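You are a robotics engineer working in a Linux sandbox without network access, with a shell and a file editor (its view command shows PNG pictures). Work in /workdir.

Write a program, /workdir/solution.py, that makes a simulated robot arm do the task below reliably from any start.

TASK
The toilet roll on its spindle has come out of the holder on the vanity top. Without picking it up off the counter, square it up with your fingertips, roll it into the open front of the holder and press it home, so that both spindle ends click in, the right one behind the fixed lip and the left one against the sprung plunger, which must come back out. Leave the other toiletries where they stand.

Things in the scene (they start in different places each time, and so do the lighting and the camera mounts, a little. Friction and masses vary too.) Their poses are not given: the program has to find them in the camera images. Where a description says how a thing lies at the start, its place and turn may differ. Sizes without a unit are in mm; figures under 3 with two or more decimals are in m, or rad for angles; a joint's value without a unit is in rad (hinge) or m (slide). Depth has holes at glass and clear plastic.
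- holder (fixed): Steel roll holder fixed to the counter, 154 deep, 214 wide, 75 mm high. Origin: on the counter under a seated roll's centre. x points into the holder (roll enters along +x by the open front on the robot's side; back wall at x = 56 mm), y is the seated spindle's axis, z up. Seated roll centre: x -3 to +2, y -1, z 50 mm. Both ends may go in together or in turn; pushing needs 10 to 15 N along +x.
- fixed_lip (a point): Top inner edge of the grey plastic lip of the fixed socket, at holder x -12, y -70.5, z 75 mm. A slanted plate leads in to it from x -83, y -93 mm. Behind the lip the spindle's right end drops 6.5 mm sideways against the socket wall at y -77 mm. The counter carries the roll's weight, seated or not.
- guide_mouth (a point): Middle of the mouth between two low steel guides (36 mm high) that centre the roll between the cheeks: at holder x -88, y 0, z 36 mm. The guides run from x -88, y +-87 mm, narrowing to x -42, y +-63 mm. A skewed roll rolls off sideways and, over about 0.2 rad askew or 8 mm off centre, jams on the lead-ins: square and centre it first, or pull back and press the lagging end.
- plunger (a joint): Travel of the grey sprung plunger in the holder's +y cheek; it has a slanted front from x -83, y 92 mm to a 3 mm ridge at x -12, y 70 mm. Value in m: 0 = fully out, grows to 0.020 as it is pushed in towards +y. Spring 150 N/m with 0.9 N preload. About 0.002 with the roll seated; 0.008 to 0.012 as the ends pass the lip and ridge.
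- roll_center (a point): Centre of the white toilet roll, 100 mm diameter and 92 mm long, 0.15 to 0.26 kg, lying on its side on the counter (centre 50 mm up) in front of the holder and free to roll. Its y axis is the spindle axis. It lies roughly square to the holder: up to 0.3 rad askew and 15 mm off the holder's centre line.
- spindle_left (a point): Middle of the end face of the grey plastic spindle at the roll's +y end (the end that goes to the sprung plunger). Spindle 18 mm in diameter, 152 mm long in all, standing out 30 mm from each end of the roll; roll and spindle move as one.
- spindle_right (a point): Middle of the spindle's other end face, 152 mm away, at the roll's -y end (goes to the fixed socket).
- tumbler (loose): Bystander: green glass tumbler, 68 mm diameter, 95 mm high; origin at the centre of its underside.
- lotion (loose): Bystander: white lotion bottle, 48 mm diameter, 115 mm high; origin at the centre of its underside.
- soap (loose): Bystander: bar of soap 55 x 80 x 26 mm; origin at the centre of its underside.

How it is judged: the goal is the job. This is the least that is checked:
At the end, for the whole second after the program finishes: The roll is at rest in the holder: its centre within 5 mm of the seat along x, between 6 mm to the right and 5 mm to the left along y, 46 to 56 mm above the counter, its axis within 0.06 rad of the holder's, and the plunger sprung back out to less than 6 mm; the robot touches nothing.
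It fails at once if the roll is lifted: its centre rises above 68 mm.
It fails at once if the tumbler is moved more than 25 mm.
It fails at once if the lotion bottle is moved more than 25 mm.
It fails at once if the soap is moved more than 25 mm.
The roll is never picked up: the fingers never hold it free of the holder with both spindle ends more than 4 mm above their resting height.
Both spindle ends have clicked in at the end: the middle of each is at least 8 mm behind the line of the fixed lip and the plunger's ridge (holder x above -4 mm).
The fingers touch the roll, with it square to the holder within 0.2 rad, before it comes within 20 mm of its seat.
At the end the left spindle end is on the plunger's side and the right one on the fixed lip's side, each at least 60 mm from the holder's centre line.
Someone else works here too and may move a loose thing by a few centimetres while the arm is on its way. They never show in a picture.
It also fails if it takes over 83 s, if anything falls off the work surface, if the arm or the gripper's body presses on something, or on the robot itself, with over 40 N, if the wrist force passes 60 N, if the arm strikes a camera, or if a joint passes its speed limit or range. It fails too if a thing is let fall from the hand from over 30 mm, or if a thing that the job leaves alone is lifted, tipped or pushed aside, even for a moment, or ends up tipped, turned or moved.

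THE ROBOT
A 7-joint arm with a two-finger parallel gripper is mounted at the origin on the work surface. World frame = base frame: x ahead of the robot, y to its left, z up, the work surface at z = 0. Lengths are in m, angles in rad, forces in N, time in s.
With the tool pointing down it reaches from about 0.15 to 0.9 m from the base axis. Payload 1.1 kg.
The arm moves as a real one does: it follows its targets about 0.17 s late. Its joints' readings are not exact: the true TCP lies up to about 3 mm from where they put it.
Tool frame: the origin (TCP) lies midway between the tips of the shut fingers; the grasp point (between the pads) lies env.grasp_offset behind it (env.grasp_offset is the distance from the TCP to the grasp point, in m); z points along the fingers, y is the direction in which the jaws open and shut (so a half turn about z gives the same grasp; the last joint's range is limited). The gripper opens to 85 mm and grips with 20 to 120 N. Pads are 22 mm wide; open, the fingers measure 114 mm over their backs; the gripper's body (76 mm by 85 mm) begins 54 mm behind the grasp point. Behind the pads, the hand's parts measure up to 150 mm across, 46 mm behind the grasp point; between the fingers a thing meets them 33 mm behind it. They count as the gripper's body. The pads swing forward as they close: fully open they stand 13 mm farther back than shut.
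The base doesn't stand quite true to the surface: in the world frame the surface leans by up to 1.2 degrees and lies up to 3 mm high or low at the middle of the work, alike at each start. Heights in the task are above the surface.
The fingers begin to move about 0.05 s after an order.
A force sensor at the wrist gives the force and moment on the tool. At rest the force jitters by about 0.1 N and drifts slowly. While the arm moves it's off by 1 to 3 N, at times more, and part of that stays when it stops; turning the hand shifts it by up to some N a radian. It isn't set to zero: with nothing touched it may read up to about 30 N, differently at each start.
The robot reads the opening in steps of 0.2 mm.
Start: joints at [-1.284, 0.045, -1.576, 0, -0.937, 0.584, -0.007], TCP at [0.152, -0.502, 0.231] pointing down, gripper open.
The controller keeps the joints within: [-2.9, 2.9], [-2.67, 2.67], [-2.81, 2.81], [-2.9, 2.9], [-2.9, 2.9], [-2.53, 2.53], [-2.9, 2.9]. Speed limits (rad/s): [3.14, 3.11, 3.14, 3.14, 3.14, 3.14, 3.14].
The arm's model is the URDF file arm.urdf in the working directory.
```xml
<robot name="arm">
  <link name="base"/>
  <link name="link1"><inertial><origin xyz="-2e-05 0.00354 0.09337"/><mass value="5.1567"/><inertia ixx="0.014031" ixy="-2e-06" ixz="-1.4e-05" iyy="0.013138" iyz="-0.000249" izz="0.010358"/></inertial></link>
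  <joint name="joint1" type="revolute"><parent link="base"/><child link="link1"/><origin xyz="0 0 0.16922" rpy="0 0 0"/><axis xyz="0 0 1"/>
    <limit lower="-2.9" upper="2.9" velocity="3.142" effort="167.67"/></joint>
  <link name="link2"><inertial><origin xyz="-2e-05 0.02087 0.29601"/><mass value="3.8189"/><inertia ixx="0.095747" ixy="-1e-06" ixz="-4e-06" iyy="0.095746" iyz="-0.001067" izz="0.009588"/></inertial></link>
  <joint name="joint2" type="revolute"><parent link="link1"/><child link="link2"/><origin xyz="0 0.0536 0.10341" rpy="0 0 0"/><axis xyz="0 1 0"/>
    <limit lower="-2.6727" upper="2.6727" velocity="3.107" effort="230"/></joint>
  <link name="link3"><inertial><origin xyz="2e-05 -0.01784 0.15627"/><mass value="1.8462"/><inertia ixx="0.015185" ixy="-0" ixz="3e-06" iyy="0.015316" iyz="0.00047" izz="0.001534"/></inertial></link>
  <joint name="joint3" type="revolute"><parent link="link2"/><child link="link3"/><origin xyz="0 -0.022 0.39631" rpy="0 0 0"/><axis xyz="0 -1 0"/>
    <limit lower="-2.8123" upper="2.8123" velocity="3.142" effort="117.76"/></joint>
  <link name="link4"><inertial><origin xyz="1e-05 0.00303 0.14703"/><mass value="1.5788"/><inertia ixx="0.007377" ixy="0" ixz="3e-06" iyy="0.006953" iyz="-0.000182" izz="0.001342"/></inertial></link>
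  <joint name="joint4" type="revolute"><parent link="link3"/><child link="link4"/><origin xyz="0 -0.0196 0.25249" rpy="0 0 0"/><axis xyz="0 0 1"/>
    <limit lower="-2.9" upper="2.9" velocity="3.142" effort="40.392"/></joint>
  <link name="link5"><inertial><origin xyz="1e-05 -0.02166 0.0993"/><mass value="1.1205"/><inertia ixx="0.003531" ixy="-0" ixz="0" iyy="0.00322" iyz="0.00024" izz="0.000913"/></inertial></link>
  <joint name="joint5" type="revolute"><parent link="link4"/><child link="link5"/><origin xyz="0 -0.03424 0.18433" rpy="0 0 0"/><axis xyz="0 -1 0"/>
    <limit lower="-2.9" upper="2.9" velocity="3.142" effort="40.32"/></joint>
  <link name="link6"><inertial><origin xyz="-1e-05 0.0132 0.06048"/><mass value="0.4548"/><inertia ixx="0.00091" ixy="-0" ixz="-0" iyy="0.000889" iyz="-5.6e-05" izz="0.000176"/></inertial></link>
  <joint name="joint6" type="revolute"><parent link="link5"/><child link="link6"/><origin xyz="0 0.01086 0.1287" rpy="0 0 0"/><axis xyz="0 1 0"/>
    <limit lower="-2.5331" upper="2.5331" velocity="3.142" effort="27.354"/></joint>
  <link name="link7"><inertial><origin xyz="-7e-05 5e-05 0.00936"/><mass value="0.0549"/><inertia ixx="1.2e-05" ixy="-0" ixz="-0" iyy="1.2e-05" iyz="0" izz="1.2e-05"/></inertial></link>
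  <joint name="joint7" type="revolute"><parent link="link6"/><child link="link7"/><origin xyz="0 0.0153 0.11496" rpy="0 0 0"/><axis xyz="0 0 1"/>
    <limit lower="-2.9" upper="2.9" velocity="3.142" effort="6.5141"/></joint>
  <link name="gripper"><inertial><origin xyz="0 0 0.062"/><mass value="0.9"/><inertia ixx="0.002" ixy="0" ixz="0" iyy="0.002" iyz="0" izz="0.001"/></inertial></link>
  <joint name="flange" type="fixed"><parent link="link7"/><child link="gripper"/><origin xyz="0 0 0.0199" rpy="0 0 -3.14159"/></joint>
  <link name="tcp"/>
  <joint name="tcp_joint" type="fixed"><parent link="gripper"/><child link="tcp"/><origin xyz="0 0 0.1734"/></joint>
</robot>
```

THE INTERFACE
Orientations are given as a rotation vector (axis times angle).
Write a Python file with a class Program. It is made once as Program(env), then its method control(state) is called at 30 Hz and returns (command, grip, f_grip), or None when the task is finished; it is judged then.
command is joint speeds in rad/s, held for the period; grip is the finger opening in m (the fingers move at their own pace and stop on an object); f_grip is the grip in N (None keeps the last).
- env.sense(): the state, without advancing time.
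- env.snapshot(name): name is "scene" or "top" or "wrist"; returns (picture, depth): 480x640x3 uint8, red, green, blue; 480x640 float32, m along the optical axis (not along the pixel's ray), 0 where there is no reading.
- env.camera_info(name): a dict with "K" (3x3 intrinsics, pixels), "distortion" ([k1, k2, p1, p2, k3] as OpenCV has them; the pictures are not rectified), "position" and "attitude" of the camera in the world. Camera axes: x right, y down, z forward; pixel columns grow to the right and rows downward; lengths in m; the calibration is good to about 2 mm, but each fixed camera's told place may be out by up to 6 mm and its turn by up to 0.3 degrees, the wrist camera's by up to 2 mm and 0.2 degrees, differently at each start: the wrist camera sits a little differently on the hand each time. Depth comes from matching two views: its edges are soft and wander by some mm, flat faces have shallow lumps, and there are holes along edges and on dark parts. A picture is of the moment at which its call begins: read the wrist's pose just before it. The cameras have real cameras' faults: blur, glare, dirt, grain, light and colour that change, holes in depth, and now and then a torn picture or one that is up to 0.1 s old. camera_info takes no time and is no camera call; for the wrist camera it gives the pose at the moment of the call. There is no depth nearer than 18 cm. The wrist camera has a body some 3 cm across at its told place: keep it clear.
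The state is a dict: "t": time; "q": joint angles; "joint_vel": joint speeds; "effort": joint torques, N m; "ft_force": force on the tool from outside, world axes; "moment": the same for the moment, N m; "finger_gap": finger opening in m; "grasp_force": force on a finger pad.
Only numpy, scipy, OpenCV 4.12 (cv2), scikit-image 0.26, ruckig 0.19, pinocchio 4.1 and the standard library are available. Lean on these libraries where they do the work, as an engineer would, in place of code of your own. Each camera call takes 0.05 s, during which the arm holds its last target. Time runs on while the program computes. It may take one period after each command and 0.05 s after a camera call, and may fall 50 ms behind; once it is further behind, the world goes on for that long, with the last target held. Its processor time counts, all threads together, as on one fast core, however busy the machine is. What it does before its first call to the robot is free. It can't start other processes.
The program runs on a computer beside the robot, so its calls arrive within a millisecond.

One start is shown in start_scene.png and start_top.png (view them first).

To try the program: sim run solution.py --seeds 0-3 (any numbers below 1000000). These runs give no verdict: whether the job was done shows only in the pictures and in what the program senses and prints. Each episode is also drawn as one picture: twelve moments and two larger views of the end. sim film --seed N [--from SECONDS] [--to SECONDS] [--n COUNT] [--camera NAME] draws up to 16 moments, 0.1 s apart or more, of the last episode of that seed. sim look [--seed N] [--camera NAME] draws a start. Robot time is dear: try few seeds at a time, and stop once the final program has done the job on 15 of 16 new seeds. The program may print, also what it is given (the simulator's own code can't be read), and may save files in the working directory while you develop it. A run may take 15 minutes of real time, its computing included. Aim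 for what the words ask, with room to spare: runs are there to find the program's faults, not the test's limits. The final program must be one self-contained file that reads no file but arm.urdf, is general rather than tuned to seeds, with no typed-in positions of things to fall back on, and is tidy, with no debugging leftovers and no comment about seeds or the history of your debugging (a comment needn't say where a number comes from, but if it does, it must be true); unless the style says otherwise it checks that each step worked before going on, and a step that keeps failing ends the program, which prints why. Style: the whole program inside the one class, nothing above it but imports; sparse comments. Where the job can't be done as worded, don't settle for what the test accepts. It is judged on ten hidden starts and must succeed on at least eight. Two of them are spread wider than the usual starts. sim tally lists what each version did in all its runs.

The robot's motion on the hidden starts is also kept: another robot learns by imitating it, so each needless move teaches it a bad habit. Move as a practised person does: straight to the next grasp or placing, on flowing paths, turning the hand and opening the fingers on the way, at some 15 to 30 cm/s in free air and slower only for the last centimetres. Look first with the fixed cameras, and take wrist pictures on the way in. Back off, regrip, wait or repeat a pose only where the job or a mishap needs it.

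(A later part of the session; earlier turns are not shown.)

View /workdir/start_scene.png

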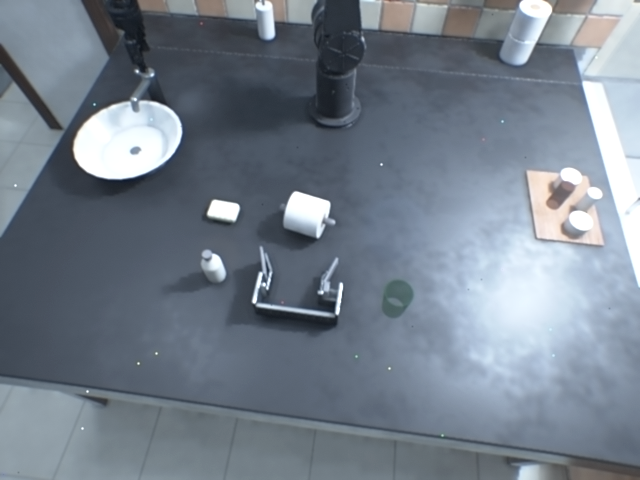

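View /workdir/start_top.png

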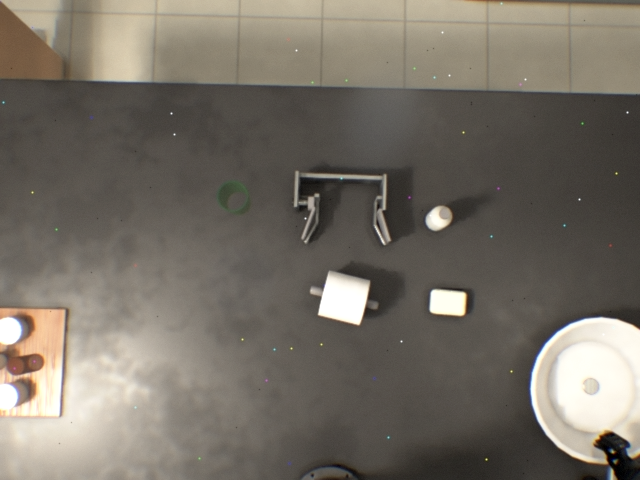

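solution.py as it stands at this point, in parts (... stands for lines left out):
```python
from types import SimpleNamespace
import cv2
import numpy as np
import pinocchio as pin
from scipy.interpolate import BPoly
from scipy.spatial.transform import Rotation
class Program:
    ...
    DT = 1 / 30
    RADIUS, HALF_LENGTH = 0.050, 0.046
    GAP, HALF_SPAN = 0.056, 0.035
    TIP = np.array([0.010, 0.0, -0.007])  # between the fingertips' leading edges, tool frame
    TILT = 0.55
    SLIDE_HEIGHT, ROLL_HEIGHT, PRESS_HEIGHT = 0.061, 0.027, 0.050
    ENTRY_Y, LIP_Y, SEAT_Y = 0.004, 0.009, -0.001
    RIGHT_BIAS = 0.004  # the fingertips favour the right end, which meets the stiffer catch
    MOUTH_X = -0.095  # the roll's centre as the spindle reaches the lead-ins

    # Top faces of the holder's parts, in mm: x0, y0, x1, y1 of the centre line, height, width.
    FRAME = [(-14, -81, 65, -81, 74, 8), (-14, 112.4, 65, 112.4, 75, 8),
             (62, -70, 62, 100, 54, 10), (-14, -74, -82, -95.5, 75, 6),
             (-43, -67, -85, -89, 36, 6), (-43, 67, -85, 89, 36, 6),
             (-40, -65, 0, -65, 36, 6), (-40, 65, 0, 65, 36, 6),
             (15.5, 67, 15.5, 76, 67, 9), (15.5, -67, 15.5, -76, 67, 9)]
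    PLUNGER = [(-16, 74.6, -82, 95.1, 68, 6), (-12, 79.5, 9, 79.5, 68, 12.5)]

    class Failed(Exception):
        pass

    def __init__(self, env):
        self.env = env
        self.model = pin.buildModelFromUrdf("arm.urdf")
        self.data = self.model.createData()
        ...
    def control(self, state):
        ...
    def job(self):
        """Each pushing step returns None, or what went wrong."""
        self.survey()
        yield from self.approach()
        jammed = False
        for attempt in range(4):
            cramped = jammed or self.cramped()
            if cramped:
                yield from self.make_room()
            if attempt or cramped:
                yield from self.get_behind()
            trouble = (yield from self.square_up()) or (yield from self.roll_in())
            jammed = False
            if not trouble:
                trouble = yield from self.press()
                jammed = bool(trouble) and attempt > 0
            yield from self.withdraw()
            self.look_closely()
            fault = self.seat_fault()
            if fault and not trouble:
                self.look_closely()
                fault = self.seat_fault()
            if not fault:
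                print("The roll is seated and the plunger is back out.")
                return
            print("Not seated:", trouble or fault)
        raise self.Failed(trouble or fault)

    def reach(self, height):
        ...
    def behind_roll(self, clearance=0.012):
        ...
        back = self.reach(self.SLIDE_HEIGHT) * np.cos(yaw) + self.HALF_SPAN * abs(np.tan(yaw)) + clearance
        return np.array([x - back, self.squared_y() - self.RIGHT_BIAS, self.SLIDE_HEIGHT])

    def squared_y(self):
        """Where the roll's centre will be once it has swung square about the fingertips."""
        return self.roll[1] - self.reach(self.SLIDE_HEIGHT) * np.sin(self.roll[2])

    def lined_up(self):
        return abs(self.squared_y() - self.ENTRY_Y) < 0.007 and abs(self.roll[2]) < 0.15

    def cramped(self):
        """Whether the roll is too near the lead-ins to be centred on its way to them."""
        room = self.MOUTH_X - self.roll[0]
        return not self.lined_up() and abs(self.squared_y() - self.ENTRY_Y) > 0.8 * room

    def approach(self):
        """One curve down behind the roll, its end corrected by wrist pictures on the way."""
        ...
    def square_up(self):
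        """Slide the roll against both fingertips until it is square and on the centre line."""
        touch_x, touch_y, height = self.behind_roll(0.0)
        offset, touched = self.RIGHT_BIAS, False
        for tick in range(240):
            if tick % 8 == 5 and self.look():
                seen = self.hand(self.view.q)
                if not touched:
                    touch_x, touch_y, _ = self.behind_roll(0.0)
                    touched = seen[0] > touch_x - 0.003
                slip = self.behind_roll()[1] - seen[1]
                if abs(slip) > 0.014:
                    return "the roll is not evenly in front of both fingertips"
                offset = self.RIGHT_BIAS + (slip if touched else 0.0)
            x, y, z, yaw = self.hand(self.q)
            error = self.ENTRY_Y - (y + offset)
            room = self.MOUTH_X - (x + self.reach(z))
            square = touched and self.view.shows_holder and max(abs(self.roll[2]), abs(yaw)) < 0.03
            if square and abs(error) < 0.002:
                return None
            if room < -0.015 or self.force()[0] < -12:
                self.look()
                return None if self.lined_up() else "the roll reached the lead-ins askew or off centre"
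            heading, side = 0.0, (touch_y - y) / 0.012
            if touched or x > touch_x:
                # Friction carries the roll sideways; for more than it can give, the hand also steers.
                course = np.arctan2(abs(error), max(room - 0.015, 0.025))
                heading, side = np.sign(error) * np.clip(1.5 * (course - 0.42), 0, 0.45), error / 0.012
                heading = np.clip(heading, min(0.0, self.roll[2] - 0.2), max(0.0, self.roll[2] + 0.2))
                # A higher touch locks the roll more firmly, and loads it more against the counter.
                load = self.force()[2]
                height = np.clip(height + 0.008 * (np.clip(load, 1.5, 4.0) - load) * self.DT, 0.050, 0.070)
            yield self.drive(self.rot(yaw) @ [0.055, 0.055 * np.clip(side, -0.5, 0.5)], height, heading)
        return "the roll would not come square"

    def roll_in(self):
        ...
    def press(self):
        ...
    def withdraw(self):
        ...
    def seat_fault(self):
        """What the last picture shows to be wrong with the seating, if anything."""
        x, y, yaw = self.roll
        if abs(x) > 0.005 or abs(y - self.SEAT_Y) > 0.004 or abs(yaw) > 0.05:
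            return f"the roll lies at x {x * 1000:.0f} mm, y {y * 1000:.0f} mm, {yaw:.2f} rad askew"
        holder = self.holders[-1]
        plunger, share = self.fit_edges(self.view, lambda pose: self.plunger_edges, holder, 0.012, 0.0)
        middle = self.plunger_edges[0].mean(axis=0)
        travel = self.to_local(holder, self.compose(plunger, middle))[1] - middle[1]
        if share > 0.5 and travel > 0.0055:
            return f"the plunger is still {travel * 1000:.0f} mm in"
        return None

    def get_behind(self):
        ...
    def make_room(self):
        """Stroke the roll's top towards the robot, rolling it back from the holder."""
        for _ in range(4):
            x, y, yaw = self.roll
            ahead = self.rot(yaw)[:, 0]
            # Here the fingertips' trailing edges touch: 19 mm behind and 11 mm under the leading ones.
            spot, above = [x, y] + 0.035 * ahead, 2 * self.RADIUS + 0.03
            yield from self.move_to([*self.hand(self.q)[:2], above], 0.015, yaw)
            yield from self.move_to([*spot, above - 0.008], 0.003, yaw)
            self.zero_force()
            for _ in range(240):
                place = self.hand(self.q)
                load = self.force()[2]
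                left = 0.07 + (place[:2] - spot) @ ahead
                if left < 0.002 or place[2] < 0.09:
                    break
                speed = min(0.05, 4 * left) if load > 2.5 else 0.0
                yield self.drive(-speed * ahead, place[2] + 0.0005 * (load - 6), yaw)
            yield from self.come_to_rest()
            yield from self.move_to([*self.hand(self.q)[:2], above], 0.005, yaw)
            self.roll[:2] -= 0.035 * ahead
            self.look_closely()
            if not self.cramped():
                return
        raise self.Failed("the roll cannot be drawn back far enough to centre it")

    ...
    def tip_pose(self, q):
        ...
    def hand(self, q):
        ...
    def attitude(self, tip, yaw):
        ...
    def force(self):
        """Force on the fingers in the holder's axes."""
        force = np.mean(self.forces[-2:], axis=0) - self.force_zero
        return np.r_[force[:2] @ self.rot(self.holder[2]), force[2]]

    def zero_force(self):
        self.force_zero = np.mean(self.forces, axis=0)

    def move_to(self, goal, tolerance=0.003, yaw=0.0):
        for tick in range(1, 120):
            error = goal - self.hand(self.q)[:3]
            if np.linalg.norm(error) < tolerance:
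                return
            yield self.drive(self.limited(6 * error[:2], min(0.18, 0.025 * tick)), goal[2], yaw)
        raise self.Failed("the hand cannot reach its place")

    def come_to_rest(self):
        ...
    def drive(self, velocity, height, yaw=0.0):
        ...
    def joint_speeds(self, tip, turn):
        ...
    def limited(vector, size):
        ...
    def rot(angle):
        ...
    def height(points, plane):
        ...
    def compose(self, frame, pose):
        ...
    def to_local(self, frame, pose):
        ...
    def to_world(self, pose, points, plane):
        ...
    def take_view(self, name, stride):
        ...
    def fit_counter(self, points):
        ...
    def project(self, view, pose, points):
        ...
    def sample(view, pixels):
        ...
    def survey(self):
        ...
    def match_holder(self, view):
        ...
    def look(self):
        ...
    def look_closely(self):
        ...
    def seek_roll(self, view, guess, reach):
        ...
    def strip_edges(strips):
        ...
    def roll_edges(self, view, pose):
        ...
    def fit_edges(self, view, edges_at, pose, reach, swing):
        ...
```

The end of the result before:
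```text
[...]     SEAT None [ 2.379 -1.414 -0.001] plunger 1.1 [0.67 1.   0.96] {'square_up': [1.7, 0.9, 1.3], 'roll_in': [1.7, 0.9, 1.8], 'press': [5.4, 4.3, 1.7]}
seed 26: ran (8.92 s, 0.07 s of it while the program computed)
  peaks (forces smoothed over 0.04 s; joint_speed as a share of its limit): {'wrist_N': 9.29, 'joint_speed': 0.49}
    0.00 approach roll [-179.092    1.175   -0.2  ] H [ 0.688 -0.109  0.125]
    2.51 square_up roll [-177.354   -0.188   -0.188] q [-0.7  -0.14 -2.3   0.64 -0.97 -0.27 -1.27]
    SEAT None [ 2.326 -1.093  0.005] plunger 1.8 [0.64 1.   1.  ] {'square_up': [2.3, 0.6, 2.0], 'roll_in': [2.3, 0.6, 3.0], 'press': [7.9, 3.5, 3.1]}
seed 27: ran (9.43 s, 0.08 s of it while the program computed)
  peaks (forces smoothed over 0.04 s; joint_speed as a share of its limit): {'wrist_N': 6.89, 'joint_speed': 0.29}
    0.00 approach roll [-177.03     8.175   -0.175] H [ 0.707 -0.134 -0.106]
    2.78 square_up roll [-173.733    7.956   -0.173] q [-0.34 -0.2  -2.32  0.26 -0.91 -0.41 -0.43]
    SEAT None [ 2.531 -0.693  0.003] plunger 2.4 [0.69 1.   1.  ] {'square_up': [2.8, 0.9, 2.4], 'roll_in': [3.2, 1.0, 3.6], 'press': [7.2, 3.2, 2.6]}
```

```bash
cd /workdir; cat > ed5.py <<'E'
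s=open('solution.py').read()
def rep(a,b):
    global s
    assert s.count(a)==1,a
    s=s.replace(a,b)
a=s.index('    FRAME = '); b=s.index('    class Failed')
s=s[:a]+'''    FRAME = [(-15, -81, 64, -81, 74, 8), (-15, 112.4, 64, 112.4, 75, 8),
             (61, -70, 61, 100, 54, 10), (-14, -74, -82, -95.5, 75, 6),
             (-43, -67, -85, -89, 36, 6), (-43, 67, -85, 89, 36, 6),
             (-40, -65, 0, -65, 36, 6), (-40, 65, 0, 65, 36, 6),
             (15, 67, 15, 76, 67, 8), (15, -67, 15, -76, 67, 8)]
    PLUNGER = [(-16, 74.6, -82, 95.1, 68, 6), (-12, 79.5, 9, 79.5, 68, 12.5)]

'''+s[b:]
rep('''reaches the lead-ins
''','''reaches the lead-ins
    THROAT_X = -0.055  # and where they hold it sideways
''')
rep('''        return self.roll[1] - self.reach(self.SLIDE_HEIGHT) * np.sin(self.roll[2])
''','''        x, y, yaw = self.roll
        return y if x > self.THROAT_X else y - self.reach(self.SLIDE_HEIGHT) * np.sin(yaw)
''')
rep('''    def lined_up(self):
''','''    def lined_up(self):
        """Whether to push on. In the throat, square fingertips press whichever end lags."""
        if self.roll[0] > self.THROAT_X:
            return True
''')
a=s.index('            x, y, yaw = self.roll\n            ahead'); b=s.index('            self.look_closely()\n            if not self.cramped')
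s=s[:a]+'''            # The tilted fingertips touch with their trailing edges, 19 mm behind the leading ones.
            x, y, above = self.roll[0] + 0.035, self.roll[1], 2 * self.RADIUS + 0.03
            yield from self.move_to([*self.hand(self.q)[:2], above], 0.015)
            yield from self.move_to([x, y, above - 0.008])
            self.zero_force()
            for _ in range(240):
                place = self.hand(self.q)
                load = self.force()[2]
                left = place[0] - (x - 0.07)
                if left < 0.002 or place[2] < 0.09:
                    break
                speed = min(0.05, 4 * left) if load > 2.5 else 0.0
                yield self.drive([-speed, 0.0], place[2] + 0.0005 * (load - 6))
            yield from self.come_to_rest()
            yield from self.move_to([*self.hand(self.q)[:2], above], 0.005)
            self.roll[0] -= 0.035
'''+s[b:]
rep('''            if not self.cramped():
''','''            if self.roll[0] < self.THROAT_X and not self.cramped():
''')
rep('''holder."""
        for _ in range(4):''','''holder."""
        for _ in range(5):''')
rep('tolerance=0.003, yaw=0.0','tolerance=0.003')
rep('goal[2], yaw)','goal[2])')
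open('solution.py','w').write(s)
t=open('stress2.txt').read()
a=t.index('        if k==0 and'); b=t.index('        if k in (2,3)')
t=t[:a]+t[b:]
t=t.replace('k in (2,3) and s.n==1','s.n==1').replace('k==2 else','k%2==0 else').replace("        return (yield","        if k<2 and s.n==2: return 'forced jam'\n        return (yield")
open('stress2.txt','w').write(t)
E
python ed5.py; cat solution.py hook.txt stress2.txt > st.py; sim run st.py --seeds 4,5,10,11 | cut -c1-220
```

```text
seed 4: ran (12.93 s, 0.08 s of it while the program computed)
  peaks (forces smoothed over 0.04 s; joint_speed as a share of its limit): {'wrist_N': 20.64, 'joint_speed': 0.58}
  printed:
    0.00 approach roll [-188.591   -3.196   -0.189] H [ 0.682  0.004 -0.257]
    3.08 square_up roll [-182.669   -4.994   -0.187] q [ 0.54 -0.24 -2.41 -0.63 -0.86 -0.19  1.22]
    4.20 roll_in roll [-156.216    5.714    0.001]
    5.63 press roll [-87.86    6.394   0.007]
    6.43 withdraw roll [-87.86    6.394   0.007]
    SEAT the roll lies at x -30 mm, y 4 mm, 0.23 rad askew [-29.674   4.097   0.232] plunger -5.7 [0.77 0.12 0.98] {'square_up': [2.3, 1.7, 2.8], 'roll_in': [2.5, 1.1, 3.7], 'press': [4.2, 5.7, 3.4]}
    Not seated: forced skew
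    8.10 get_behind roll [-29.674   4.097   0.232]
    8.55 roll_in roll [-30.4     3.74    0.235]
    8.72 press roll [-30.4     4.452   0.   ]
    10.58 withdraw roll [0.254 1.    0.   ]
    SEAT None [ 2.678 -0.517  0.009] plunger 2.0 [0.65 1.   0.96] {'square_up': [2.3, 1.7, 2.8], 'roll_in': [2.5, 1.1, 3.7], 'press': [13.6, 11.4, 4.2]}
    The roll is seated and the plunger is back out.
    11.58 end roll [ 2.678 -0.517  0.009]
    data/r_137574.pkl
seed 5: ran (12.16 s, 0.07 s of it while the program computed)
  peaks (forces smoothed over 0.04 s; joint_speed as a share of its limit): {'wrist_N': 18.39, 'joint_speed': 0.57}
  printed:
    0.00 approach roll [-205.684   -2.314   -0.268] H [ 0.669  0.132 -0.133]
    3.31 square_up roll [-202.709   -5.442   -0.278] q [ 0.89 -0.21 -2.39 -0.69 -0.92 -0.15  1.46]
    4.42 roll_in roll [-177.281    4.81    -0.022]
    6.12 press roll [-87.424   8.031  -0.   ]
    6.89 withdraw roll [-87.424   8.031  -0.   ]
    SEAT the roll lies at x -30 mm, y -4 mm, -0.29 rad askew [-29.583  -4.374  -0.287] plunger 1.6 [0.78 0.23 0.97] {'square_up': [1.6, 0.7, 1.3], 'roll_in': [2.0, 1.0, 2.1], 'press': [4.1, 4.5, 1.5]}
    Not seated: forced skew
    7.59 get_behind roll [-29.583  -4.374  -0.287]
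    7.91 roll_in roll [-30.206  -4.628  -0.29 ]
    8.07 press roll [-30.206   4.296   0.   ]
    9.78 withdraw roll [-0.645  2.291  0.   ]
    SEAT None [ 1.269 -1.217 -0.001] plunger 1.9 [0.63 1.   0.92] {'square_up': [1.6, 0.7, 1.3], 'roll_in': [2.0, 1.0, 2.1], 'press': [12.6, 7.2, 2.7]}
    The roll is seated and the plunger is back out.
    10.81 end roll [ 1.269 -1.217 -0.001]
    data/r_138325.pkl
seed 10: ran (28.51 s, 0.07 s of it while the program computed)
  peaks (forces smoothed over 0.04 s; joint_speed as a share of its limit): {'wrist_N': 19.98, 'joint_speed': 0.63}
  printed:
    0.00 approach roll [-193.863  -10.039    0.213] H [ 0.639  0.058 -0.212]
    3.04 square_up roll [-186.964  -11.461    0.208] q [ 0.7  -0.42 -2.52 -0.62 -0.9  -0.13  1.29]
    4.41 roll_in roll [-160.923   -6.204    0.004]
    5.69 press roll [-91.361   5.394   0.011]
    6.49 withdraw roll [-91.361   5.394   0.011]
    SEAT the roll lies at x -30 mm, y 4 mm, 0.25 rad askew [-29.722   4.367   0.25 ] plunger -6.4 [0.74 0.17 1.  ] {'square_up': [1.8, 1.5, 2.6], 'roll_in': [1.9, 1.7, 2.7], 'press': [3.7, 4.9, 3.0]}
    Not seated: forced skew
    7.33 get_behind roll [-29.722   4.367   0.25 ]
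    7.64 roll_in roll [-30.273   3.934   0.25 ]
    7.81 withdraw roll [-30.273   3.934   0.25 ]
    SEAT the roll lies at x -30 mm, y 4 mm, 0.25 rad askew [-29.951   4.081   0.253] plunger -6.8 [0.73 1.  ] {'square_up': [1.8, 1.5, 2.6], 'roll_in': [1.9, 1.7, 2.7], 'press': [3.7, 4.9, 3.0]}
    Not seated: forced jam
    8.44 make_room roll [-29.951   4.081   0.253]
    20.73 get_behind roll [-133.89    -2.299    0.273]
    21.94 square_up roll [-133.89    -2.299    0.273] q [ 0.6  -0.21 -2.38 -0.64 -0.96 -0.28  1.26]
    23.18 roll_in roll [-112.469   -0.869    0.023]
    23.99 press roll [-56.7    4.19   0.  ]
    25.99 withdraw roll [2.093 1.    0.   ]
    SEAT None [ 2.527 -0.338  0.015] plunger 1.9 [0.59 0.98 0.96] {'square_up': [2.0, 1.5, 2.7], 'roll_in': [2.4, 1.7, 3.5], 'press': [12.8, 7.4, 3.0]}
    The roll is seated and the plunger is back out.
    27.16 end roll [ 2.527 -0.338  0.015]
    data/r_137254.pkl
seed 11: ran (27.89 s, 0.09 s of it while the program computed)
  peaks (forces smoothed over 0.04 s; joint_speed as a share of its limit): {'wrist_N': 16.88, 'joint_speed': 0.55}
  printed:
    0.00 approach roll [-205.701   13.156   -0.229] H [ 0.662 -0.003 -0.282]
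    3.12 square_up roll [-199.589   12.097   -0.225] q [ 0.69 -0.28 -2.44 -0.67 -0.9  -0.14  1.4 ]
    4.21 roll_in roll [-187.78    14.703   -0.013]
    5.79 press roll [-89.729   7.699  -0.   ]
    6.59 withdraw roll [-89.729   7.699  -0.   ]
    SEAT the roll lies at x -27 mm, y -5 mm, -0.26 rad askew [-27.467  -4.503  -0.256] plunger 1.2 [0.81 0.3  0.97] {'square_up': [1.9, 0.9, 2.0], 'roll_in': [2.1, 1.0, 2.5], 'press': [5.0, 3.8, 1.4]}
    Not seated: forced skew
    7.46 get_behind roll [-27.467  -4.503  -0.256]
    7.81 roll_in roll [-28.433  -4.69   -0.251]
    7.97 withdraw roll [-28.433  -4.69   -0.251]
    SEAT the roll lies at x -28 mm, y -5 mm, -0.25 rad askew [-28.16   -4.651  -0.249] plunger 1.0 [0.8  0.98] {'square_up': [1.9, 0.9, 2.0], 'roll_in': [2.1, 1.0, 2.5], 'press': [5.0, 3.8, 1.4]}
    Not seated: forced jam
    8.61 make_room roll [-28.16   -4.651  -0.249]
    20.36 get_behind roll [-132.09    -9.688   -0.168]
    21.54 square_up roll [-132.09    -9.688   -0.168] q [ 0.46 -0.13 -2.31 -0.64 -0.93 -0.29  1.21]
    22.98 roll_in roll [-92.121   4.225   0.001]
    23.68 press roll [-57.153   4.228   0.   ]
    25.48 withdraw roll [2.168 1.    0.   ]
    SEAT None [ 2.364 -0.683  0.005] plunger 1.9 [0.66 0.98 1.  ] {'square_up': [2.1, 0.9, 2.1], 'roll_in': [2.1, 1.1, 2.5], 'press': [9.0, 7.7, 2.0]}
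    The roll is seated and the plunger is back out.
    26.54 end roll [ 2.364 -0.683  0.005]
    data/r_138608.pkl
seed 4 drawn, picture: /workdir/pics/film_42_4.png
seed 5 drawn, picture: /workdir/pics/film_42_5.png
seed 10 drawn, picture: /workdir/pics/film_42_10.png
seed 11 drawn, picture: /workdir/pics/film_42_11.png
4 run
```

```bash
cd /workdir; python - <<'E'
s=open('solution.py').read()
a='if square and abs(error) < 0.002:'
assert s.count(a)==1
s=s.replace(a,'if square and abs(error) < 0.002 and abs(self.squared_y() - self.ENTRY_Y) < 0.004:')
open('solution.py','w').write(s)
E
sed -n 1,290p solution.py; sim run solution.py --seeds 100-115
```

```text
from types import SimpleNamespace

import cv2
import numpy as np
import pinocchio as pin
from scipy.interpolate import BPoly
from scipy.spatial.transform import Rotation


class Program:
    """Squares the roll with two fingertips, rolls it into the holder and presses it home.

    Pushed just above its axis the roll locks against the fingertips and slides, so it can be
    turned and centred; pushed well below its axis it rolls.
    Poses are (x, y, yaw) on the counter: the holder's in the world, the roll's in the holder.
    """

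    DT = 1 / 30
    RADIUS, HALF_LENGTH = 0.050, 0.046
    GAP, HALF_SPAN = 0.056, 0.035
    TIP = np.array([0.010, 0.0, -0.007])  # between the fingertips' leading edges, tool frame
    TILT = 0.55
    SLIDE_HEIGHT, ROLL_HEIGHT, PRESS_HEIGHT = 0.061, 0.027, 0.050
    ENTRY_Y, LIP_Y, SEAT_Y = 0.004, 0.009, -0.001
    RIGHT_BIAS = 0.004  # the fingertips favour the right end, which meets the stiffer catch
    MOUTH_X = -0.095  # the roll's centre as the spindle reaches the lead-ins
    THROAT_X = -0.055  # and where they hold it sideways

    # Top faces of the holder's parts, in mm: x0, y0, x1, y1 of the centre line, height, width.
    FRAME = [(-15, -81, 64, -81, 74, 8), (-15, 112.4, 64, 112.4, 75, 8),
             (61, -70, 61, 100, 54, 10), (-14, -74, -82, -95.5, 75, 6),
             (-43, -67, -85, -89, 36, 6), (-43, 67, -85, 89, 36, 6),
             (-40, -65, 0, -65, 36, 6), (-40, 65, 0, 65, 36, 6),
             (15, 67, 15, 76, 67, 8), (15, -67, 15, -76, 67, 8)]
    PLUNGER = [(-16, 74.6, -82, 95.1, 68, 6), (-12, 79.5, 9, 79.5, 68, 12.5)]

    class Failed(Exception):
        pass

    def __init__(self, env):
        self.env = env
        self.model = pin.buildModelFromUrdf("arm.urdf")
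        self.data = self.model.createData()
        self.tcp = self.model.getFrameId("tcp")
        self.frame_edges = self.strip_edges(self.FRAME)
        self.plunger_edges = self.strip_edges(self.PLUNGER)
        self.holder_edges = self.strip_edges(self.FRAME + self.PLUNGER)
        self.state = self.q = None
        self.holder = self.roll = self.plane = self.view = None
        self.holders, self.planes, self.forces = [], [], []
        self.force_zero = np.zeros(3)
        self.velocity = np.zeros(4)
        self.steps = self.job()

    def control(self, state):
        self.state = state
        self.forces = self.forces[-7:] + [state["ft_force"]]
        if self.q is None:
            self.q = np.array(state["q"])
            self.zero_force()
        try:
            if np.linalg.norm(state["ft_force"] - self.force_zero) > 45:
                raise self.Failed("the hand has run into something")
            speeds = next(self.steps)
        except StopIteration:
            return None
        except self.Failed as reason:
            print("Giving up:", reason)
            return None
        self.q = self.q + speeds * self.DT
        return speeds, self.GAP, 40.0

    # ---- The job

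    def job(self):
        """Each pushing step returns None, or what went wrong."""
        self.survey()
        yield from self.approach()
        jammed = False
        for attempt in range(4):
            cramped = jammed or self.cramped()
            if cramped:
                yield from self.make_room()
            if attempt or cramped:
                yield from self.get_behind()
            trouble = (yield from self.square_up()) or (yield from self.roll_in())
            jammed = False
            if not trouble:
                trouble = yield from self.press()
                jammed = bool(trouble) and attempt > 0
            yield from self.withdraw()
            self.look_closely()
            fault = self.seat_fault()
            if fault and not trouble:
                self.look_closely()
                fault = self.seat_fault()
            if not fault:
                print("The roll is seated and the plunger is back out.")
                return
            print("Not seated:", trouble or fault)
        raise self.Failed(trouble or fault)

    def reach(self, height):
        """How far the roll's axis lies ahead of fingertips that touch it at this height."""
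        return np.sqrt(max(0.0, self.RADIUS ** 2 - (height - self.RADIUS) ** 2))

    def behind_roll(self, clearance=0.012):
        """Fingertip place short of first touching the roll."""
        x, _, yaw = self.roll
        back = self.reach(self.SLIDE_HEIGHT) * np.cos(yaw) + self.HALF_SPAN * abs(np.tan(yaw)) + clearance
        return np.array([x - back, self.squared_y() - self.RIGHT_BIAS, self.SLIDE_HEIGHT])

    def squared_y(self):
        """Where the roll's centre will be once it has swung square about the fingertips."""
        x, y, yaw = self.roll
        return y if x > self.THROAT_X else y - self.reach(self.SLIDE_HEIGHT) * np.sin(yaw)

    def lined_up(self):
        """Whether to push on. In the throat, square fingertips press whichever end lags."""
        if self.roll[0] > self.THROAT_X:
            return True
        return abs(self.squared_y() - self.ENTRY_Y) < 0.007 and abs(self.roll[2]) < 0.15

    def cramped(self):
        """Whether the roll is too near the lead-ins to be centred on its way to them."""
        room = self.MOUTH_X - self.roll[0]
        return not self.lined_up() and abs(self.squared_y() - self.ENTRY_Y) > 0.8 * room

    def approach(self):
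        """One curve down behind the roll, its end corrected by wrist pictures on the way."""
        start, first = self.tip_pose(self.q)
        goal, yaw = self.to_world(self.holder, self.behind_roll(), self.plane), self.holder[2]
        grid = np.linspace(0, 1, 120)
        looks = [0.13, 0.06, 0.015]
        u = speed = 0.0
        while u < 1:
            shift = self.to_world(self.holder, self.behind_roll(), self.plane) - goal
            goal = goal + self.limited(0.25 * shift, 0.15 * self.DT)
            yaw += 0.2 * (self.holder[2] - yaw)
            level = np.r_[0.6 * start[:2] + 0.55 * goal[:2], start[2]]
            run_in = goal + [-0.06 * np.cos(yaw), -0.06 * np.sin(yaw), 0.035]
            curve = BPoly(np.array([start, level, run_in, goal])[:, None], [0, 1])
            arc = np.r_[0, np.linalg.norm(np.diff(curve(grid), axis=0), axis=1).cumsum()]
            done = np.interp(u, grid, arc)
            left = arc[-1] - done
            if looks and left < looks[0]:
                looks.pop(0)
                self.look()
            braking = np.sqrt(0.06 ** 2 + 0.7 * left) / (1 + (np.linalg.norm(shift) / (0.3 * left + 0.005)) ** 2)
            speed = np.clip(min(0.30, braking), speed - 1.0 * self.DT, speed + 0.7 * self.DT)
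            u = np.interp(done + speed * self.DT, arc, grid)
            turn = min(1.0, u / 0.8)
            twist = pin.log3(self.attitude(goal, yaw) @ first.T) * turn ** 2 * (3 - 2 * turn)
            yield self.joint_speeds(curve(u), pin.exp3(twist) @ first)
        self.velocity = np.array([speed, 0, 0, 0])
        self.zero_force()

    def square_up(self):
        """Slide the roll against both fingertips until it is square and on the centre line."""
        touch_x, touch_y, height = self.behind_roll(0.0)
        offset, touched = self.RIGHT_BIAS, False
        for tick in range(240):
            if tick % 8 == 5 and self.look():
                seen = self.hand(self.view.q)
                if not touched:
                    touch_x, touch_y, _ = self.behind_roll(0.0)
                    touched = seen[0] > touch_x - 0.003
                slip = self.behind_roll()[1] - seen[1]
                if abs(slip) > 0.014:
                    return "the roll is not evenly in front of both fingertips"
                offset = self.RIGHT_BIAS + (slip if touched else 0.0)
            x, y, z, yaw = self.hand(self.q)
            error = self.ENTRY_Y - (y + offset)
            room = self.MOUTH_X - (x + self.reach(z))
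            square = touched and self.view.shows_holder and max(abs(self.roll[2]), abs(yaw)) < 0.03
            if square and abs(error) < 0.002 and abs(self.squared_y() - self.ENTRY_Y) < 0.004:
                return None
            if room < -0.015 or self.force()[0] < -12:
                self.look()
                return None if self.lined_up() else "the roll reached the lead-ins askew or off centre"
            heading, side = 0.0, (touch_y - y) / 0.012
            if touched or x > touch_x:
                # Friction carries the roll sideways; for more than it can give, the hand also steers.
                course = np.arctan2(abs(error), max(room - 0.015, 0.025))
                heading, side = np.sign(error) * np.clip(1.5 * (course - 0.42), 0, 0.45), error / 0.012
                heading = np.clip(heading, min(0.0, self.roll[2] - 0.2), max(0.0, self.roll[2] + 0.2))
                # A higher touch locks the roll more firmly, and loads it more against the counter.
                load = self.force()[2]
                height = np.clip(height + 0.008 * (np.clip(load, 1.5, 4.0) - load) * self.DT, 0.050, 0.070)
            yield self.drive(self.rot(yaw) @ [0.055, 0.055 * np.clip(side, -0.5, 0.5)], height, heading)
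        return "the roll would not come square"

    def roll_in(self):
        """Dip under the axis so that the roll turns, and rise with it before the plunger."""
        checked = False
        while True:
            x, _, z, _ = self.hand(self.q)
            roll_x = x + self.reach(z)
            if roll_x > -0.050:
                return None
            if self.force()[0] < -9:
                return None if roll_x > -0.06 else "the roll caught on the way in"
            if roll_x > -0.080 and not checked:
                checked = True
                if self.look() and not self.lined_up() and self.look() and not self.lined_up():
                    return "the roll ran off the centre line"
            height = np.interp(roll_x, [-0.080, -0.062], [self.ROLL_HEIGHT, self.PRESS_HEIGHT])
            speed = min(np.interp(z - height, [0.008, 0.030], [0.09, 0.03]),
                        np.interp(roll_x, [-0.085, -0.050], [0.09, 0.05]))
            yield self.drive([speed, 0.0], height)

    def press(self):
        """Lead the spindle round the lip, yielding sideways, and press it against its stops."""
        offset = self.roll[1] - self.hand(self.view.q)[1]
        for _ in range(200):
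            x, y, _, _ = self.hand(self.q)
            roll_x = self.hand(self.state["q"])[0] + self.RADIUS
            back, side, _ = self.force()
            lane = np.interp(x + self.RADIUS, [-0.050, -0.025], [self.ENTRY_Y, self.LIP_Y])
            lane = np.interp(roll_x, [-0.004, 0.0], [lane, self.SEAT_Y + 0.002])
            self.roll = np.array([max(roll_x, self.roll[0]), lane, 0.0])
            home = (roll_x > -0.002 and -back > 6) or roll_x > 0.01
            if home and abs(lane - offset - y) < 0.002:
                return None
            if -back > 28:
                break
            give = 0.0012 * (side - np.clip(side, -3.0, 0.5))
            offset -= give * self.DT
            speed = np.interp(roll_x, [-0.02, -0.003], [0.04, 0.012])
            speed = 0.0 if home else min(speed, np.interp(-back, [4, 10, 24], [0.04, 0.018, 0.006]))
            yield self.drive([speed, give + np.clip(5 * (lane - offset - y), -0.015, 0.02)], self.PRESS_HEIGHT)
        return "the spindle jammed short of its seat"

    def withdraw(self):
        """Unload gently, so that the roll does not spring back, then draw clear of it."""
        for _ in range(40):
            if self.force()[0] > -2.5:
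                break
            yield self.drive([np.interp(self.force()[0], [-25, -8], [-0.04, -0.012]), 0.0], self.hand(self.q)[2])
        x, y, _, _ = self.hand(self.q)
        yield from self.move_to([x - 0.035, y, self.SLIDE_HEIGHT])
        yield from self.come_to_rest()

    def seat_fault(self):
        """What the last picture shows to be wrong with the seating, if anything."""
        x, y, yaw = self.roll
        if abs(x) > 0.005 or abs(y - self.SEAT_Y) > 0.004 or abs(yaw) > 0.05:
            return f"the roll lies at x {x * 1000:.0f} mm, y {y * 1000:.0f} mm, {yaw:.2f} rad askew"
        holder = self.holders[-1]
        plunger, share = self.fit_edges(self.view, lambda pose: self.plunger_edges, holder, 0.012, 0.0)
        middle = self.plunger_edges[0].mean(axis=0)
        travel = self.to_local(holder, self.compose(plunger, middle))[1] - middle[1]
        if share > 0.5 and travel > 0.0055:
            return f"the plunger is still {travel * 1000:.0f} mm in"
        return None

    def get_behind(self):
        goal = self.behind_roll()
        x, y, z, _ = self.hand(self.q)
        if x > goal[0]:
            yield from self.move_to([goal[0] - 0.005, y, z], 0.012)
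        yield from self.move_to(goal)
        self.zero_force()

    def make_room(self):
        """Stroke the roll's top towards the robot, rolling it back from the holder."""
        for _ in range(5):
            # The tilted fingertips touch with their trailing edges, 19 mm behind the leading ones.
            x, y, above = self.roll[0] + 0.035, self.roll[1], 2 * self.RADIUS + 0.03
            yield from self.move_to([*self.hand(self.q)[:2], above], 0.015)
            yield from self.move_to([x, y, above - 0.008])
            self.zero_force()
            for _ in range(240):
                place = self.hand(self.q)
                load = self.force()[2]
                left = place[0] - (x - 0.07)
                if left < 0.002 or place[2] < 0.09:
                    break
                speed = min(0.05, 4 * left) if load > 2.5 else 0.0
                yield self.drive([-speed, 0.0], place[2] + 0.0005 * (load - 6))
            yield from self.come_to_rest()
            yield from self.move_to([*self.hand(self.q)[:2], above], 0.005)
            self.roll[0] -= 0.035
            self.look_closely()
            if self.roll[0] < self.THROAT_X and not self.cramped():
                return
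        raise self.Failed("the roll cannot be drawn back far enough to centre it")

    # ---- Motion

seed 100: ran (10.12 s, 0.08 s of it while the program computed)
  peaks (forces smoothed over 0.04 s; joint_speed as a share of its limit): {'wrist_N': 16.44, 'joint_speed': 0.47}
  printed:
    The roll is seated and the plunger is back out.
seed 101: ran (10.24 s, 0.07 s of it while the program computed)
  peaks (forces smoothed over 0.04 s; joint_speed as a share of its limit): {'wrist_N': 12.27, 'joint_speed': 0.41}
  printed:
    The roll is seated and the plunger is back out.
seed 102: ran (9.26 s, 0.07 s of it while the program computed)
  peaks (forces smoothed over 0.04 s; joint_speed as a share of its limit): {'wrist_N': 10.62, 'joint_speed': 0.24}
  printed:
    The roll is seated and the plunger is back out.
seed 103: ran (9.14 s, 0.09 s of it while the program computed)
  peaks (forces smoothed over 0.04 s; joint_speed as a share of its limit): {'wrist_N': 10.98, 'joint_speed': 0.63}
  printed:
    The roll is seated and the plunger is back out.
seed 104: ran (9.89 s, 0.06 s of it while the program computed)
  peaks (forces smoothed over 0.04 s; joint_speed as a share of its limit): {'wrist_N': 13.75, 'joint_speed': 0.44}
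  printed:
    The roll is seated and the plunger is back out.
seed 105: ran (10.21 s, 0.07 s of it while the program computed)
  peaks (forces smoothed over 0.04 s; joint_speed as a share of its limit): {'wrist_N': 16.26, 'joint_speed': 0.54}
  printed:
    The roll is seated and the plunger is back out.
seed 106: ran (9.17 s, 0.09 s of it while the program computed)
  peaks (forces smoothed over 0.04 s; joint_speed as a share of its limit): {'wrist_N': 10.96, 'joint_speed': 0.52}
  printed:
    The roll is seated and the plunger is back out.
seed 107: ran (9.8 s, 0.07 s of it while the program computed)
  peaks (forces smoothed over 0.04 s; joint_speed as a share of its limit): {'wrist_N': 11.8, 'joint_speed': 0.52}
  printed:
    The roll is seated and the plunger is back out.
seed 108: ran (10.27 s, 0.07 s of it while the program computed)
  peaks (forces smoothed over 0.04 s; joint_speed as a share of its limit): {'wrist_N': 14.48, 'joint_speed': 0.34}
  printed:
    The roll is seated and the plunger is back out.
seed 109: ran (9.77 s)
  peaks (forces smoothed over 0.04 s; joint_speed as a share of its limit): {'wrist_N': 13.33, 'joint_speed': 0.57}
  printed:
    The roll is seated and the plunger is back out.
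seed 110: ran (9.92 s, 0.07 s of it while the program computed)
  peaks (forces smoothed over 0.04 s; joint_speed as a share of its limit): {'wrist_N': 8.4, 'joint_speed': 0.48}
  printed:
    The roll is seated and the plunger is back out.
seed 111: ran (9.62 s, 0.06 s of it while the program computed)
  peaks (forces smoothed over 0.04 s; joint_speed as a share of its limit): {'wrist_N': 11.77, 'joint_speed': 0.56}
  printed:
    The roll is seated and the plunger is back out.
seed 112: ran (10.32 s, 0.07 s of it while the program computed)
  peaks (forces smoothed over 0.04 s; joint_speed as a share of its limit): {'wrist_N': 13.95, 'joint_speed': 0.6}
  printed:
    The roll is seated and the plunger is back out.
seed 113: ran (9.91 s, 0.06 s of it while the program computed)
  peaks (forces smoothed over 0.04 s; joint_speed as a share of its limit): {'wrist_N': 10.72, 'joint_speed': 0.46}
  printed:
    The roll is seated and the plunger is back out.
seed 114: ran (8.67 s, 0.07 s of it while the program computed)
  peaks (forces smoothed over 0.04 s; joint_speed as a share of its limit): {'wrist_N': 13.19, 'joint_speed': 0.6}
  printed:
    The roll is seated and the plunger is back out.
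seed 115: ran (9.51 s, 0.07 s of it while the program computed)
  peaks (forces smoothed over 0.04 s; joint_speed as a share of its limit): {'wrist_N': 11.13, 'joint_speed': 0.53}
  printed:
    The roll is seated and the plunger is back out.
seed 100 drawn, picture: /workdir/pics/film_58_100.png
seed 101 drawn, picture: /workdir/pics/film_58_101.png
seed 102 drawn, picture: /workdir/pics/film_58_102.png
seed 103 drawn, picture: /workdir/pics/film_58_103.png
seed 104 drawn, picture: /workdir/pics/film_58_104.png
seed 105 drawn, picture: /workdir/pics/film_58_105.png
seed 106 drawn, picture: /workdir/pics/film_58_106.png
seed 107 drawn, picture: /workdir/pics/film_58_107.png
seed 108 drawn, picture: /workdir/pics/film_58_108.png
seed 109 drawn, picture: /workdir/pics/film_58_109.png
seed 110 drawn, picture: /workdir/pics/film_58_110.png
seed 111 drawn, picture: /workdir/pics/film_58_111.png
seed 112 drawn, picture: /workdir/pics/film_58_112.png
seed 113 drawn, picture: /workdir/pics/film_58_113.png
seed 114 drawn, picture: /workdir/pics/film_58_114.png
seed 115 drawn, picture: /workdir/pics/film_58_115.png
16 run
```

```bash
cd /workdir; python - <<'E'
import cv2,numpy as np
F=[cv2.imread(f'pics/film_58_{k}.png') for k in range(100,116)]
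g=lambda L:np.vstack([np.hstack(L[i:i+4]) for i in range(0,16,4)])
cv2.imwrite('a.png',g([f[690:990,80:530] for f in F]))
cv2.imwrite('b.png',g([cv2.resize(np.dstack([f[450:675,900:1200,1],f[450:675,900:1200,1],f[:225,:300,1]])[50:190,60:250],None,fx=2.2,fy=2.2) for f in F]))
E
sim tally | tail -20; awk 'length>120' solution.py | wc -l
```

View /workdir/a.png

View /workdir/b.png

```text
version 1, cap.py: 6 runs, on seeds 0-5; peak wrist force 0 N, highest fall 0 mm, largest shift of a thing to be left alone 0 mm
version 2, e1.py: 2 runs, on seeds 3-4; peak wrist force 1 N, highest fall 0 mm, largest shift of a thing to be left alone 0 mm
version 3, e2.py: 2 runs, on seeds 3-4; peak wrist force 4 N, highest fall 0 mm, largest shift of a thing to be left alone 0 mm
version 4, dev.py: 4 runs, on seeds 0-3; peak wrist force 20 N, highest fall 0 mm, largest shift of a thing to be left alone 0 mm
version 5, dev.py: 8 runs, on seeds 4-11; peak wrist force 29 N, highest fall 0 mm, largest shift of a thing to be left alone 0 mm
version 6, st.py: 4 runs, on seeds 4-5,10-11; peak wrist force 20 N, highest fall 0 mm, largest shift of a thing to be left alone 0 mm
version 7, st.py: 4 runs, on seeds 4-5,10-11; peak wrist force 22 N, highest fall 0 mm, largest shift of a thing to be left alone 0 mm
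version 8, dev.py: 8 runs, on seeds 20-27; peak wrist force 13 N, highest fall 0 mm, largest shift of a thing to be left alone 0 mm
version 9, st.py: 4 runs, on seeds 4-5,10-11; peak wrist force 21 N, highest fall 0 mm, largest shift of a thing to be left alone 0 mm
version 10, solution.py as it stands: 16 runs, on seeds 100-115; peak wrist force 16 N, highest fall 0 mm, largest shift of a thing to be left alone 0 mm
0
```

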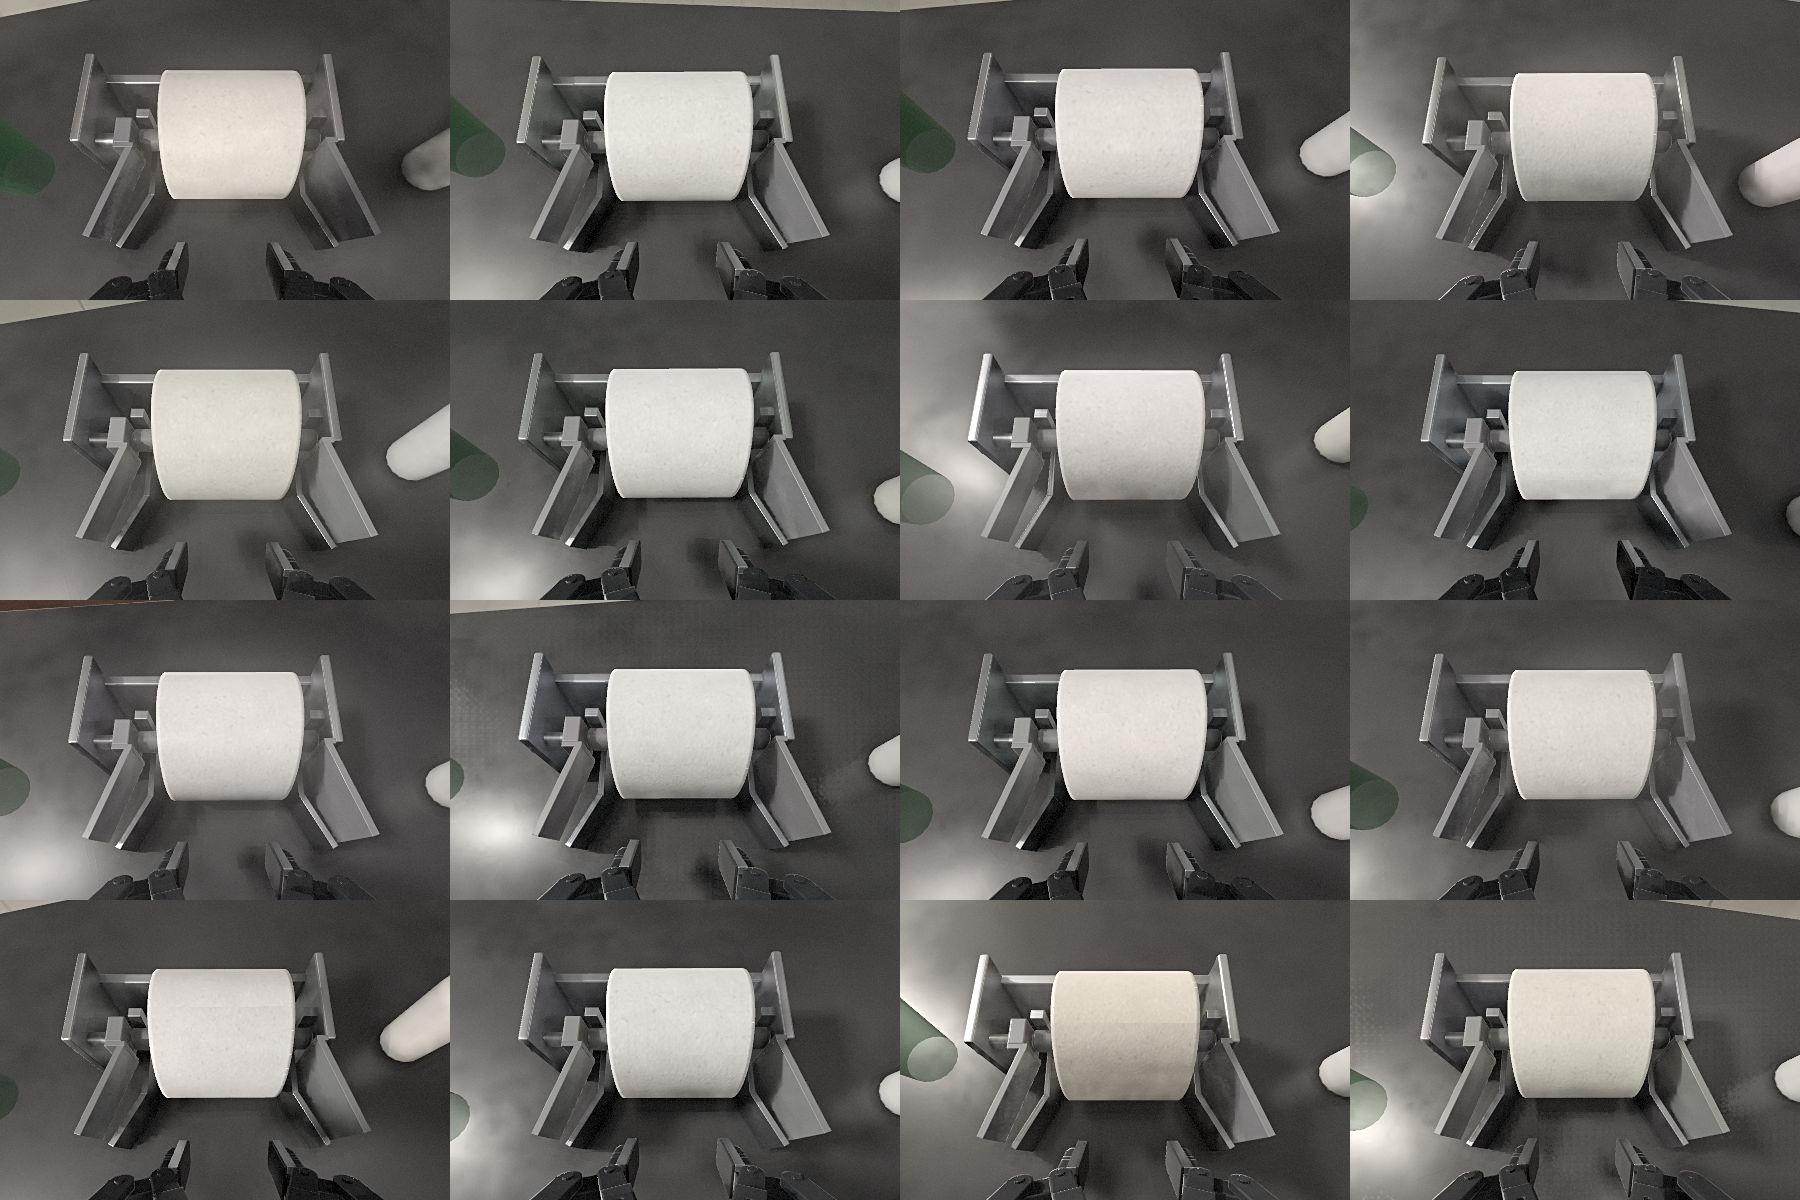

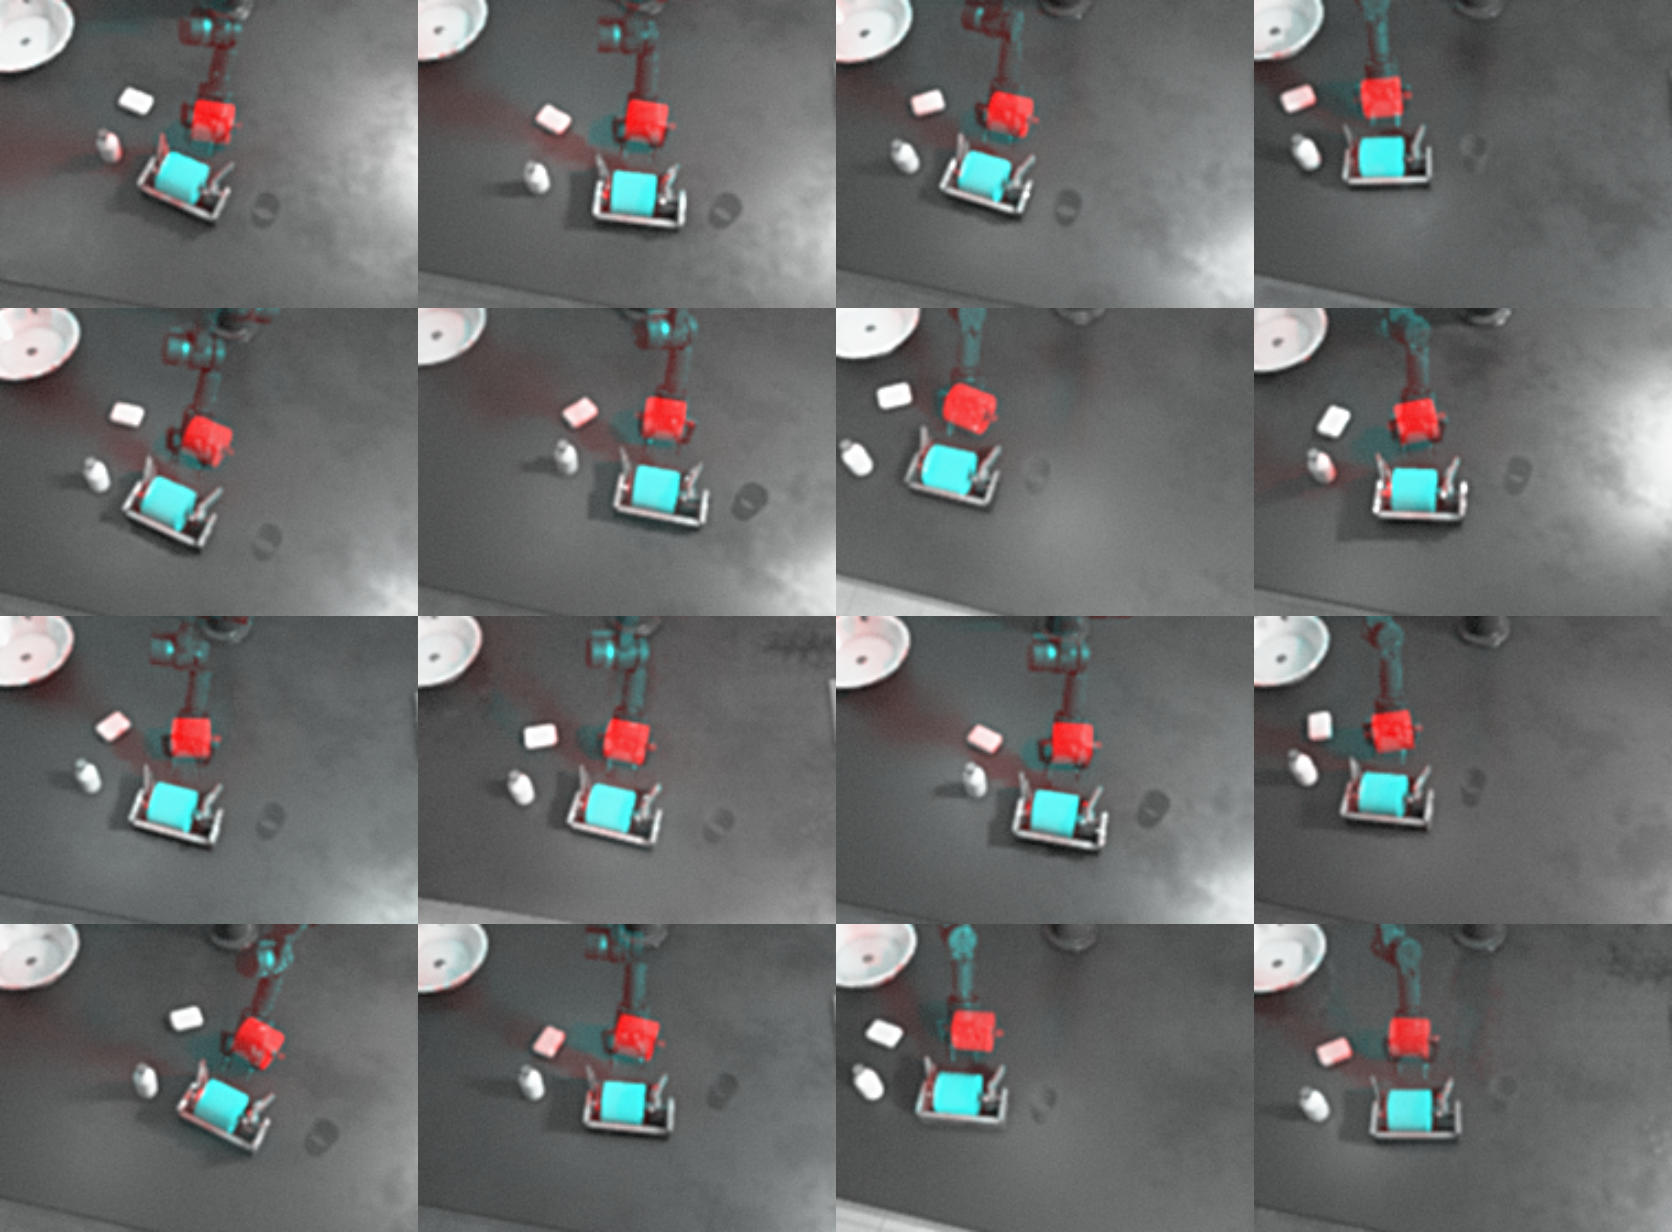

